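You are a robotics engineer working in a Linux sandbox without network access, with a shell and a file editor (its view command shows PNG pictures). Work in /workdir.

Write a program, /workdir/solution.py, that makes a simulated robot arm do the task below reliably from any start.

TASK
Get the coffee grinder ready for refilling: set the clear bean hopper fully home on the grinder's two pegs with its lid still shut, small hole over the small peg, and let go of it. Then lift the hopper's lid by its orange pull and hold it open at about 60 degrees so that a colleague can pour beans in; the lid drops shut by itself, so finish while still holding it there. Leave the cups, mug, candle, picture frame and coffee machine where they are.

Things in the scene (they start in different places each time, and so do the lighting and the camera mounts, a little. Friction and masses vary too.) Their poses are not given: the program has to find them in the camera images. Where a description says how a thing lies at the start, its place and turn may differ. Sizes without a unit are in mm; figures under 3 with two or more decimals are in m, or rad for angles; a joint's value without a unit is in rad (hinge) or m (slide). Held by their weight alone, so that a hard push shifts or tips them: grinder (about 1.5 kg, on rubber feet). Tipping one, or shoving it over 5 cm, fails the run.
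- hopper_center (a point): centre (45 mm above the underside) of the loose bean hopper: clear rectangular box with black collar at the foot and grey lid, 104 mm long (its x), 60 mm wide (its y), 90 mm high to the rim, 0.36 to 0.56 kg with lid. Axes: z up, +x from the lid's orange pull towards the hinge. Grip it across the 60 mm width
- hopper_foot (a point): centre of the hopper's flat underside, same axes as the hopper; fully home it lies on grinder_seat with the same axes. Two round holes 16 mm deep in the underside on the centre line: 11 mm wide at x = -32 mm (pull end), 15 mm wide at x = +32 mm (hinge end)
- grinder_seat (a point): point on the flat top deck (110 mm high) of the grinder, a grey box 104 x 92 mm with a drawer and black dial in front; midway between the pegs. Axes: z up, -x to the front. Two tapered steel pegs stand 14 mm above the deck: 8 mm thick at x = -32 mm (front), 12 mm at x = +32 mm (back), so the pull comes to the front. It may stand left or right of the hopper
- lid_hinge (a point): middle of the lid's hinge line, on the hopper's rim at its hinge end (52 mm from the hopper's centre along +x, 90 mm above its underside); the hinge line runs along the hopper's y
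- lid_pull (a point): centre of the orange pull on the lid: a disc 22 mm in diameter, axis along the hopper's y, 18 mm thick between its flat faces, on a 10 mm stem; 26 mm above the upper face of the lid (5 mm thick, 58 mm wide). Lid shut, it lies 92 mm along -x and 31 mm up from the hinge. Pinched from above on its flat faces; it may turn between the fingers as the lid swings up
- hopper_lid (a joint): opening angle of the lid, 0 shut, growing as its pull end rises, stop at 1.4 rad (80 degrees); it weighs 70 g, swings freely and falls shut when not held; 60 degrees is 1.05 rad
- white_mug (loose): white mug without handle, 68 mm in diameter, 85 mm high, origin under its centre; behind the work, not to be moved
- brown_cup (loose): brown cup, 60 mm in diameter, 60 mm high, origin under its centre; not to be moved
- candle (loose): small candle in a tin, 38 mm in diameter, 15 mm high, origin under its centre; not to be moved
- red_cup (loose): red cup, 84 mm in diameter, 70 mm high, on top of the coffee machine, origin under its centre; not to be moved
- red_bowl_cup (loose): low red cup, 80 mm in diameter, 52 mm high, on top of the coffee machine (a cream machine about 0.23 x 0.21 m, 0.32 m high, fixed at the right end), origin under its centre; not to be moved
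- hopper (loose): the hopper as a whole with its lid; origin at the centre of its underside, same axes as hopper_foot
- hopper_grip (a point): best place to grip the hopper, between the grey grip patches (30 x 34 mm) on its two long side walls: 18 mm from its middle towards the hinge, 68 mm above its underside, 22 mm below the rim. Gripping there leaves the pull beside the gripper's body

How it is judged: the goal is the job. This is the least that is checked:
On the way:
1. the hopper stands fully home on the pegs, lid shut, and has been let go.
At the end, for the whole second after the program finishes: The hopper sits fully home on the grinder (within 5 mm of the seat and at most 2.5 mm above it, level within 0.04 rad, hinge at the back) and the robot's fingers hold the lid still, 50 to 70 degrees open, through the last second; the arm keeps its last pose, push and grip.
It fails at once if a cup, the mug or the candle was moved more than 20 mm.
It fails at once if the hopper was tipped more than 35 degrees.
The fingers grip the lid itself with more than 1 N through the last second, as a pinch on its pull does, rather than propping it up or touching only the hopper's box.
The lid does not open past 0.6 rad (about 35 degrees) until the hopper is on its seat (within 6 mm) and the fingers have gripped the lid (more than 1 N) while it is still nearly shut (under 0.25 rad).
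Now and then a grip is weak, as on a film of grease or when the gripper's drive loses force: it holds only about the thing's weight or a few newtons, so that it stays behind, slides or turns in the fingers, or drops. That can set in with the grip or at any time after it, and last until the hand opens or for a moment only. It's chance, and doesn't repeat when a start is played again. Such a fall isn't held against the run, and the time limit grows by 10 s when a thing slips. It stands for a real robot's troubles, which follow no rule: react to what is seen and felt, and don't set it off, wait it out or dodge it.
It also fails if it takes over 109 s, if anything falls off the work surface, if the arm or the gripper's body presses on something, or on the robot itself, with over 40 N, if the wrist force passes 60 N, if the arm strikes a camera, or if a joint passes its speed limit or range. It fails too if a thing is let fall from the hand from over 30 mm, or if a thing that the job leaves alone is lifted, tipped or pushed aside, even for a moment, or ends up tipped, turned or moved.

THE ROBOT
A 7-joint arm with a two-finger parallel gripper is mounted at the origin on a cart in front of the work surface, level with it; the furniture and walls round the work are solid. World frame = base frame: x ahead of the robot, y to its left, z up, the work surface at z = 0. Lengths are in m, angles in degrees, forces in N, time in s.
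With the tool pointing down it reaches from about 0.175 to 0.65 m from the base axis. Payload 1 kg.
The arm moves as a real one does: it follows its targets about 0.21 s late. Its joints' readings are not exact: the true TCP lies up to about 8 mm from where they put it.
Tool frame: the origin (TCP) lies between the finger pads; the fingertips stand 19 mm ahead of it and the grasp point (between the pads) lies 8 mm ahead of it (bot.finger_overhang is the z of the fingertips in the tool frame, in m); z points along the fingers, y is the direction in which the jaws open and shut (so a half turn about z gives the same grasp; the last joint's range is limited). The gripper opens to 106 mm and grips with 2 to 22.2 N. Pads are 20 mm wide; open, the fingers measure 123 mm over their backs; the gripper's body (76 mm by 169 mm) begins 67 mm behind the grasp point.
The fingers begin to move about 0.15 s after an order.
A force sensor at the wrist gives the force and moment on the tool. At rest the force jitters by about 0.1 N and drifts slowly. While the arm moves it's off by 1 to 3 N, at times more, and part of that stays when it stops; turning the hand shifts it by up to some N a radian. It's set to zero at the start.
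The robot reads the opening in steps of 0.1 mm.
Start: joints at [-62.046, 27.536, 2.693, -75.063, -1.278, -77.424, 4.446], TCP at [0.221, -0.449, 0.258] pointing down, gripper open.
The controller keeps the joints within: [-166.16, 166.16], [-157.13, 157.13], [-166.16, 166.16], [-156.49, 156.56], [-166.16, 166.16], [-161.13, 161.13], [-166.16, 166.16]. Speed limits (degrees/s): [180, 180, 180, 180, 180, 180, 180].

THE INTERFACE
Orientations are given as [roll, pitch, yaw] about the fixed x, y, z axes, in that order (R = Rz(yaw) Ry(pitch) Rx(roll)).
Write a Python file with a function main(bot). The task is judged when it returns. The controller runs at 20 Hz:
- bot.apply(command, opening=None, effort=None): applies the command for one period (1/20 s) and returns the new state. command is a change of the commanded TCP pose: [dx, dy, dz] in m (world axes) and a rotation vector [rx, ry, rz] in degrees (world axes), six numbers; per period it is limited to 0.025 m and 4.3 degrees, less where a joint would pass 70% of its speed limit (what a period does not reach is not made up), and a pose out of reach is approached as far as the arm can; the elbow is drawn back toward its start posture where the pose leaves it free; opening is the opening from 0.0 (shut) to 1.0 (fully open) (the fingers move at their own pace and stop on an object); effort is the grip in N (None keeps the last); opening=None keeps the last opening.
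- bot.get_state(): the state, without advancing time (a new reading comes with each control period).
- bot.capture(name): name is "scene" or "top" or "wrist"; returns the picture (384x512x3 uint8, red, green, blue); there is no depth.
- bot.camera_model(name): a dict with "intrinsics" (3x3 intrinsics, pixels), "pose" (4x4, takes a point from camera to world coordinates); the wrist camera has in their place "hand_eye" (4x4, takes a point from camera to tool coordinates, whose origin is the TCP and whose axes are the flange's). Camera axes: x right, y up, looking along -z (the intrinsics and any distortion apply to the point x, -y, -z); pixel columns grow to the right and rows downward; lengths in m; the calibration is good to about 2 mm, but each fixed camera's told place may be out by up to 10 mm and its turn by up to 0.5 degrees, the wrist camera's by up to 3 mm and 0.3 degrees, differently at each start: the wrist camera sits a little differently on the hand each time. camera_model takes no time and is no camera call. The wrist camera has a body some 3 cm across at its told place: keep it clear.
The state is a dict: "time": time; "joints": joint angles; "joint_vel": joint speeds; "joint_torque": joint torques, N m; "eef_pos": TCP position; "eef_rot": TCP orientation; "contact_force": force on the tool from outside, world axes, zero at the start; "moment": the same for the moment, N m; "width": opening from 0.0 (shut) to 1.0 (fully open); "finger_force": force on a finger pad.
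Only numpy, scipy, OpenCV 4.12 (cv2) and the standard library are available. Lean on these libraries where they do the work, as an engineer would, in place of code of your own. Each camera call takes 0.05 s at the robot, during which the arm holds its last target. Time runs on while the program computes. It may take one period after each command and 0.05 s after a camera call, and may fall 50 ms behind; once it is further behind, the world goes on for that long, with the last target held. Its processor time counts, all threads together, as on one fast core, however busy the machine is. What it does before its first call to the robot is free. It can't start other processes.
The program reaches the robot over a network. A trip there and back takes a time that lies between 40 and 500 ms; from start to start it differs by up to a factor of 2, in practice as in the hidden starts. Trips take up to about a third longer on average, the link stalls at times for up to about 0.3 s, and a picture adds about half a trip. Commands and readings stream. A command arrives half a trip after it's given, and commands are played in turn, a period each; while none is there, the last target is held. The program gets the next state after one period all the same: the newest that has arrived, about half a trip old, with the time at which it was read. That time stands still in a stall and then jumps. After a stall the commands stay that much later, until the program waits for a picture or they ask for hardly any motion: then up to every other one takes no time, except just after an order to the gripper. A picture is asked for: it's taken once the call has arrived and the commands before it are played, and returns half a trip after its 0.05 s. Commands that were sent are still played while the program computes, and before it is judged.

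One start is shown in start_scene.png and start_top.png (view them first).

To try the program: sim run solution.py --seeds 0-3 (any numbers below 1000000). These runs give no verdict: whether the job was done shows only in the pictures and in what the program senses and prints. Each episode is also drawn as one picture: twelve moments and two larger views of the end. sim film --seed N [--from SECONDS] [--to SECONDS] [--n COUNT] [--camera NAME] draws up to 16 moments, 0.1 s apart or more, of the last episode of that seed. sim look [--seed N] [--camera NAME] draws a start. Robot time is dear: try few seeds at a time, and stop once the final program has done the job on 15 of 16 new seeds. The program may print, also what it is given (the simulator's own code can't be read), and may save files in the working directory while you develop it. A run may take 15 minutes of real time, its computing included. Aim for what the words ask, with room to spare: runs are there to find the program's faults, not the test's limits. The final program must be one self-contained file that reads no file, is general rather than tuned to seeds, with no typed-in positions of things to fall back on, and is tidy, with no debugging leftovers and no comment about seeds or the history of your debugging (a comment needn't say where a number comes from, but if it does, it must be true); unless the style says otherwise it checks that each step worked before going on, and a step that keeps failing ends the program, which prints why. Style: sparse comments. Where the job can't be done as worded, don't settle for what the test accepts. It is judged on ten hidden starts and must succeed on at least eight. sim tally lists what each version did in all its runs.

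View /workdir/start_scene.png

View /workdir/start_top.png

```bash
cd /workdir; ls -la; sim --help; sim run --help; sim look --help; sim film --help; python3 -V; nproc
```

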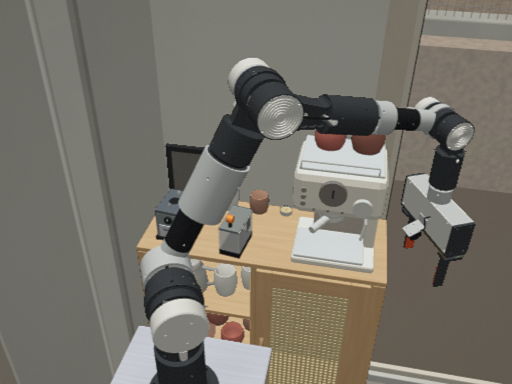

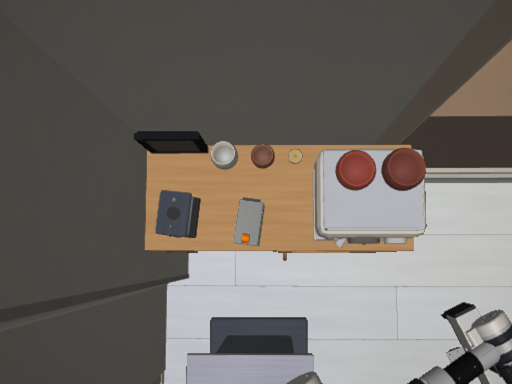

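```text
total 484
drwxr-xr-x  3 agent agent   4096 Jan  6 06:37 .
drwxr-xr-x 23 root  root    4096 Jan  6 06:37 ..
drwxr-xr-x  2 agent agent   4096 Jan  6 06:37 pics
-rw-r--r--  1 agent agent 255007 Jan  1  1970 start_scene.png
-rw-r--r--  1 agent agent 225080 Jan  1  1970 start_top.png
usage: sim [-h] {run,look,film,tally} ...

positional arguments:
  {run,look,film,tally}

options:
  -h, --help            show this help message and exit
usage: sim run [-h] [--seeds SEEDS] [--film] program

positional arguments:
  program

options:
  -h, --help     show this help message and exit
  --seeds SEEDS
  --film
usage: sim look [-h] [--seed SEED] [--camera CAMERA]

options:
  -h, --help       show this help message and exit
  --seed SEED
  --camera CAMERA
usage: sim film [-h] [--seed SEED] [--from START] [--to STOP] [--n N]
                [--camera CAMERA]

options:
  -h, --help       show this help message and exit
  --seed SEED
  --from START
  --to STOP
  --n N
  --camera CAMERA
Python 3.13.15
4
```

```bash
cd /workdir; mkdir -p dev d; cat > dev/probe.py <<'E'
import numpy as np, cv2, pickle, time
def main(bot):
    np.set_printoptions(precision=4,suppress=True)
    s=bot.get_state(); print(s)
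    print([a for a in dir(bot) if not a.startswith('_')], bot.finger_overhang)
    d={}
    for c in ('scene','top','wrist'):
        m=bot.camera_model(c); print(c,m)
        d[c]=(bot.capture(c),m); print(bot.get_state()['time'])
    d['s']=s
    pickle.dump(d,open('/workdir/d/probe_%d.pkl'%(time.time()*1000),'wb'))
E
sim run dev/probe.py --seeds 0-0; ls -la d pics; for s in 1 2 3 4 5 6; do sim look --seed $s --camera top; done
```

```text
seed 0: ran (2.73 s)
  peaks (forces smoothed over 0.04 s; joint_speed as a share of its limit): {'wrist_N': 0.22, 'joint_speed': 0.0}
  printed:
    {'time': 0.0, 'joints': array([-62.0534,  27.5377,   2.763 , -75.5328,  -1.1281, -77.431 ,
             4.4466]), 'joint_vel': array([ 0.0646, -0.1076,  0.0882,  0.0245,  0.3124,  0.2029,  0.032 ]), 'joint_torque': array([ -0.0041, -20.454 ,  -1.1505,   6.993 ,  -0.6211,   0.0043,
             0.0043]), 'eef_pos': array([ 0.2202, -0.4456,  0.2548]), 'eef_rot': array([-179.859 ,    0.4834,  -63.7938]), 'contact_force': array([0., 0., 0.]), 'moment': array([-0.002 , -0.0013, -0.003 ]), 'finger_force': 0.0, 'width': 1.0000849537474041}
    ['Unreachable', 'apply', 'camera_model', 'capture', 'finger_overhang', 'get_state'] 0.019
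    scene {'intrinsics': array([[523.9582,   0.    , 253.1849],
           [  0.    , 523.9582, 181.5021],
           [  0.    ,   0.    ,   1.    ]]), 'pose': array([[ 0.154 ,  0.5599, -0.8141, -0.6084],
           [-0.9876,  0.0624, -0.1439, -0.2715],
           [-0.0298,  0.8262,  0.5626,  0.9688],
           [ 0.    ,  0.    ,  0.    ,  1.    ]])}
    0.3333
    top {'intrinsics': array([[587.2497,   0.    , 262.4171],
           [  0.    , 587.2497, 190.6127],
           [  0.    ,   0.    ,   1.    ]]), 'pose': array([[-0.0002,  0.9931, -0.1176,  0.4063],
           [-1.    , -0.    ,  0.0016, -0.033 ],
           [ 0.0016,  0.1176,  0.9931,  1.493 ],
           [ 0.    ,  0.    ,  0.    ,  1.    ]])}
    0.8083
    wrist {'intrinsics': array([[264.8274,   0.    , 255.7797],
           [  0.    , 264.8274, 194.9392],
           [  0.    ,   0.    ,   1.    ]]), 'hand_eye': array([[ 0.0006,  0.9612,  0.276 ,  0.0744],
           [ 1.    , -0.0003, -0.0013, -0.0021],
           [-0.0012,  0.276 , -0.9612, -0.1303],
           [ 0.    ,  0.    ,  0.    ,  1.    ]])}
    1.2833
1 run
d:
total 1740
drwxr-xr-x 2 agent agent    4096 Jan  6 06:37 .
drwxr-xr-x 5 agent agent    4096 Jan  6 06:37 ..
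-rw-r--r-- 1 agent agent 1771263 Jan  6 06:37 probe_1799217473783.pkl

pics:
total 8
drwxr-xr-x 2 agent agent 4096 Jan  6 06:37 .
drwxr-xr-x 5 agent agent 4096 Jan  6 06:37 ..
picture: /workdir/pics/look_1.png
picture: /workdir/pics/look_2.png
picture: /workdir/pics/look_3.png
picture: /workdir/pics/look_4.png
picture: /workdir/pics/look_5.png
picture: /workdir/pics/look_6.png
```

```bash
cd /workdir; cat > dev/m.py <<'E'
import cv2,numpy as np,pickle,glob
ims=[cv2.imread(f'pics/look_{i}.png') for i in range(1,7)]
print(ims[0].shape)
ims=[cv2.resize(i[100:280,120:440],None,fx=2.4,fy=2.4,interpolation=cv2.INTER_CUBIC) for i in ims]
cv2.imwrite('d/m.png',np.vstack([np.hstack(ims[i:i+2]) for i in (0,2,4)]))
d=pickle.load(open(glob.glob('d/probe*')[0],'rb'))
cv2.imwrite('d/m2.png',np.hstack([d[c][0][...,::-1] for c in ('scene','top','wrist')]))
E
python3 dev/m.py
```

View /workdir/d/m.png

View /workdir/d/m2.png

```text
(384, 512, 3)
```

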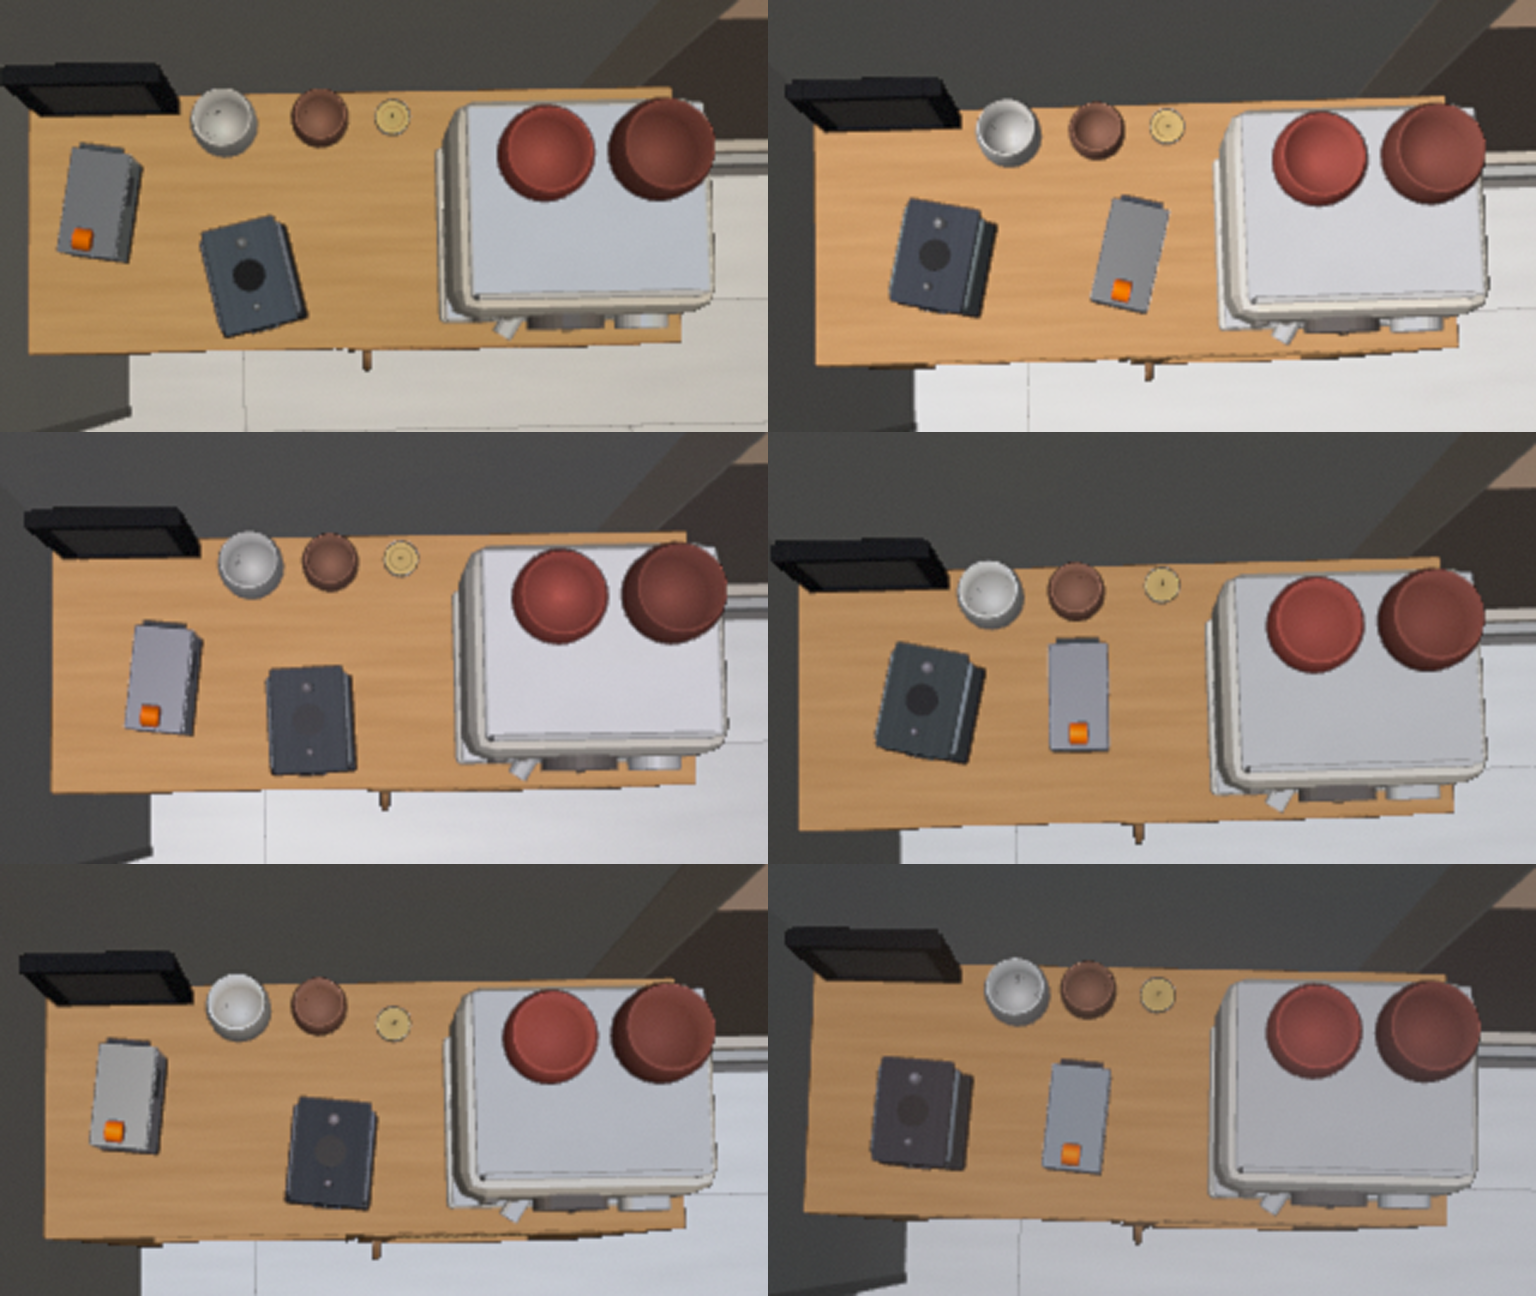

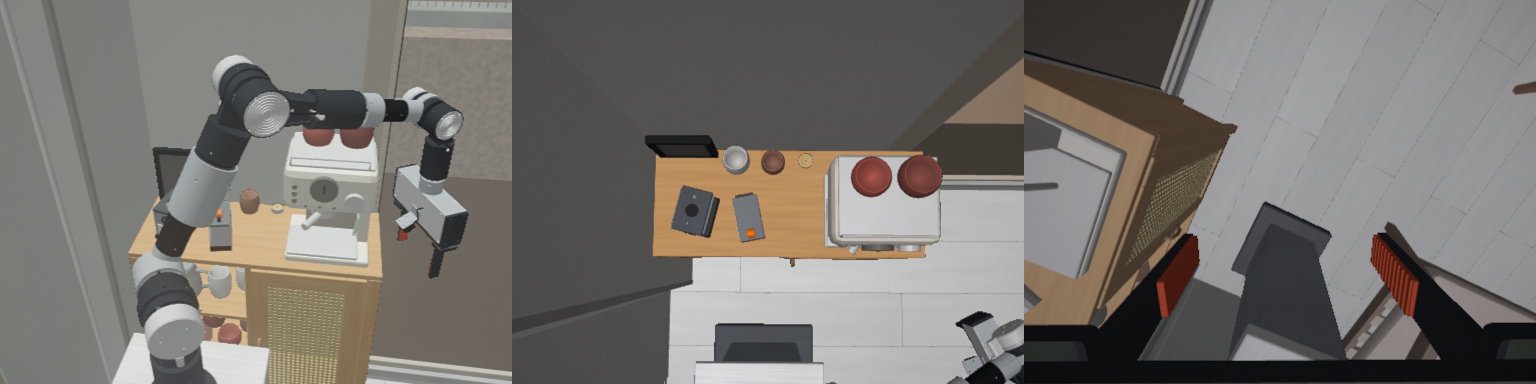

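```bash
cd /workdir; cat > dev/base.py <<'E'
import numpy as np, cv2, pickle, time
from scipy.spatial.transform import Rotation as Rot
DT=0.05
FLIP=np.diag([1.,-1,-1,1])
def pose(p,yaw=0.):
    T=np.eye(4);T[:3,:3]=Rot.from_euler('z',yaw).as_matrix();T[:3,3]=p;return T
def project(K,cam,pts):
    q=(np.asarray(pts)-cam[:3,3])@cam[:3,:3]*[1,-1,-1]
    return (q[...,:2]/q[...,2:])*[K[0,0],K[1,1]]+K[:2,2]
def plan_view(img,K,cam,z,x0=0.3,x1=0.75,y0=-0.25,y1=0.35,res=0.002):
    xs=np.arange(x0,x1,res);ys=np.arange(y0,y1,res)
    g=np.stack([*np.meshgrid(xs,ys,indexing='ij'),np.full((len(xs),len(ys)),z)],-1)
    uv=project(K,cam,g).astype(np.float32)
    return cv2.remap(img,uv[...,0],uv[...,1],cv2.INTER_LINEAR),g
def box(n,l,w,yaw,res=0.002,dx=0):
    i,j=(np.mgrid[:n,:n]-n//2)*res
    a=i*np.cos(yaw)+j*np.sin(yaw)-dx;b=-i*np.sin(yaw)+j*np.cos(yaw)
    return (np.clip((l/2-abs(a))/res+.5,0,1)*np.clip((w/2-abs(b))/res+.5,0,1)).astype(np.float32)
def coarse(img,K,cam):
    out=[]
    for name,z,l,w in (('h',.095,.104,.058),('g',.11,.104,.092)):
        v,g=plan_view(img,K,cam,z)
        hsv=cv2.cvtColor(v,cv2.COLOR_RGB2HSV).astype(np.float32)
        wood=((hsv[...,0]>8)&(hsv[...,0]<25)&(hsv[...,1]>85)).astype(np.float32)
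        orange=wood*(hsv[...,1]>195)
        m=(1-wood+orange) if name=='h' else (1-wood)*(hsv[...,2]<125)
        best=(-9,)
        for yaw in np.radians(np.arange(-45,46,3)):
            a=box(81,l,w,yaw);r=box(81,l+.024,w+.024,yaw)-a
            s=cv2.filter2D(m.astype(np.float32),-1,a/a.sum()-r/r.sum())
            if name=='h':
                o=box(81,.02,.018,yaw,dx=-.04);s+=cv2.filter2D(orange,-1,o/o.sum())
            i=np.unravel_index(s.argmax(),s.shape)
            if s[i]>best[0]:best=(s[i],g[i],yaw)
        out.append(best)
    return out
class Arm:
    def __init__(s,bot):
        s.bot=bot;s.st=bot.get_state();s.p=s.st['eef_pos'].copy();s.R=Rot.from_euler('xyz',s.st['eef_rot'],degrees=True);s.log=[];s.shots=[]
    def step(s,dp=np.zeros(3),dr=np.zeros(3),**k):
        s.st=s.bot.apply(np.r_[dp,np.degrees(dr)],**k);s.p=s.p+dp;s.R=Rot.from_rotvec(dr)*s.R
        s.log.append((s.p.copy(),s.st))
    def move(s,p,yaw,v=.25,**k):
        R=Rot.from_euler('xyz',[np.pi,0,yaw]);d=np.array(p)-s.p;r=(R*s.R.inv()).as_rotvec()
        n=int(max(np.linalg.norm(d)/v*1.5,np.linalg.norm(r)/.9*1.5,.3)/DT)+1
        t=np.linspace(0,1,n+1)
        for f in np.diff(t*t*(3-2*t)):s.step(d*f,r*f,**k)
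    def wait(s,t,**k):
        for _ in range(int(t/DT)):s.step(**k)
    def shot(s,tag,c='wrist'):
        im=s.bot.capture(c);st=s.bot.get_state();s.shots.append((tag,im,s.bot.camera_model(c),st))
        print(tag,st['time'],s.p,st['eef_pos']-s.p,st['eef_rot'],st['contact_force'],st['width'],st['finger_force'])
E
cat dev/base.py > dev/ex1.py; cat >> dev/ex1.py <<'E'
def main(bot):
    np.set_printoptions(precision=4,suppress=True,linewidth=200)
    a=Arm(bot);a.shot('top','top');m=bot.camera_model('top')
    h,g=coarse(a.shots[0][1],m['intrinsics'],m['pose']);print(h,g)
    a.move([.29,-.08,.33],-.2)
    a.move([.42,.08,.30],0);a.wait(.8);a.shot('over')
    for nm,(sc,c,yaw),zs in (('g',g,(.27,.19,.15)),('h',h,(.25,.17))):
        u=np.array([np.cos(yaw),np.sin(yaw),0])
        for z in zs:
            for dx in (-.03,.018):
                p=c+u*dx;p[2]=z
                if dx<0 and z<.16: continue
                a.move(p,yaw);a.wait(.8);a.shot(f'{nm}{z}_{dx}')
        p[2]=.25;a.move(p,yaw)
    a.shot('scene','scene')
    pickle.dump((a.shots,a.log),open('/workdir/d/ex1_%d.pkl'%(time.time()*1000),'wb'))
E
cat > dev/t.py <<'E'
import sys;sys.path.insert(0,'dev')
from base import *
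import glob
d=pickle.load(open(glob.glob('d/probe*')[0],'rb'));m=d['top'][1]
print(coarse(d['top'][0],m['intrinsics'],m['pose']))
for i in range(1,7):print(coarse(cv2.imread(f'pics/look_{i}.png')[...,::-1].copy(),m['intrinsics'],m['pose']))
E
python3 dev/t.py
```

```text
[(np.float32(1.6241848), array([0.51 , 0.028, 0.095]), np.float64(0.15707963267948966)), (np.float32(0.9093616), array([0.522, 0.152, 0.11 ]), np.float64(-0.2617993877991494))]
[(np.float32(1.484443), array([0.59 , 0.216, 0.095]), np.float64(-0.20943951023931956)), (np.float32(0.8693681), array([0.514, 0.054, 0.11 ]), np.float64(0.20943951023931956))]
[(np.float32(1.6177478), array([ 0.538, -0.054,  0.095]), np.float64(-0.20943951023931956)), (np.float32(0.92994446), array([0.532, 0.13 , 0.11 ]), np.float64(-0.15707963267948966))]
[(np.float32(1.4377491), array([0.546, 0.148, 0.095]), np.float64(-0.20943951023931956)), (np.float32(0.8727163), array([ 0.502, -0.006,  0.11 ]), np.float64(0.05235987755982989))]
[(np.float32(1.6117553), array([ 0.528, -0.004,  0.095]), np.float64(0.0)), (np.float32(0.87724197), array([0.518, 0.142, 0.11 ]), np.float64(-0.20943951023931956))]
[(np.float32(1.4375777), array([0.562, 0.184, 0.095]), np.float64(-0.20943951023931956)), (np.float32(0.86106014), array([ 0.5  , -0.026,  0.11 ]), np.float64(-0.10471975511965978))]
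[(np.float32(1.3988491), array([5.40000000e-01, 2.22044605e-16, 9.50000000e-02]), np.float64(-0.10471975511965978)), (np.float32(0.9155471), array([0.54 , 0.152, 0.11 ]), np.float64(-0.10471975511965978))]
```

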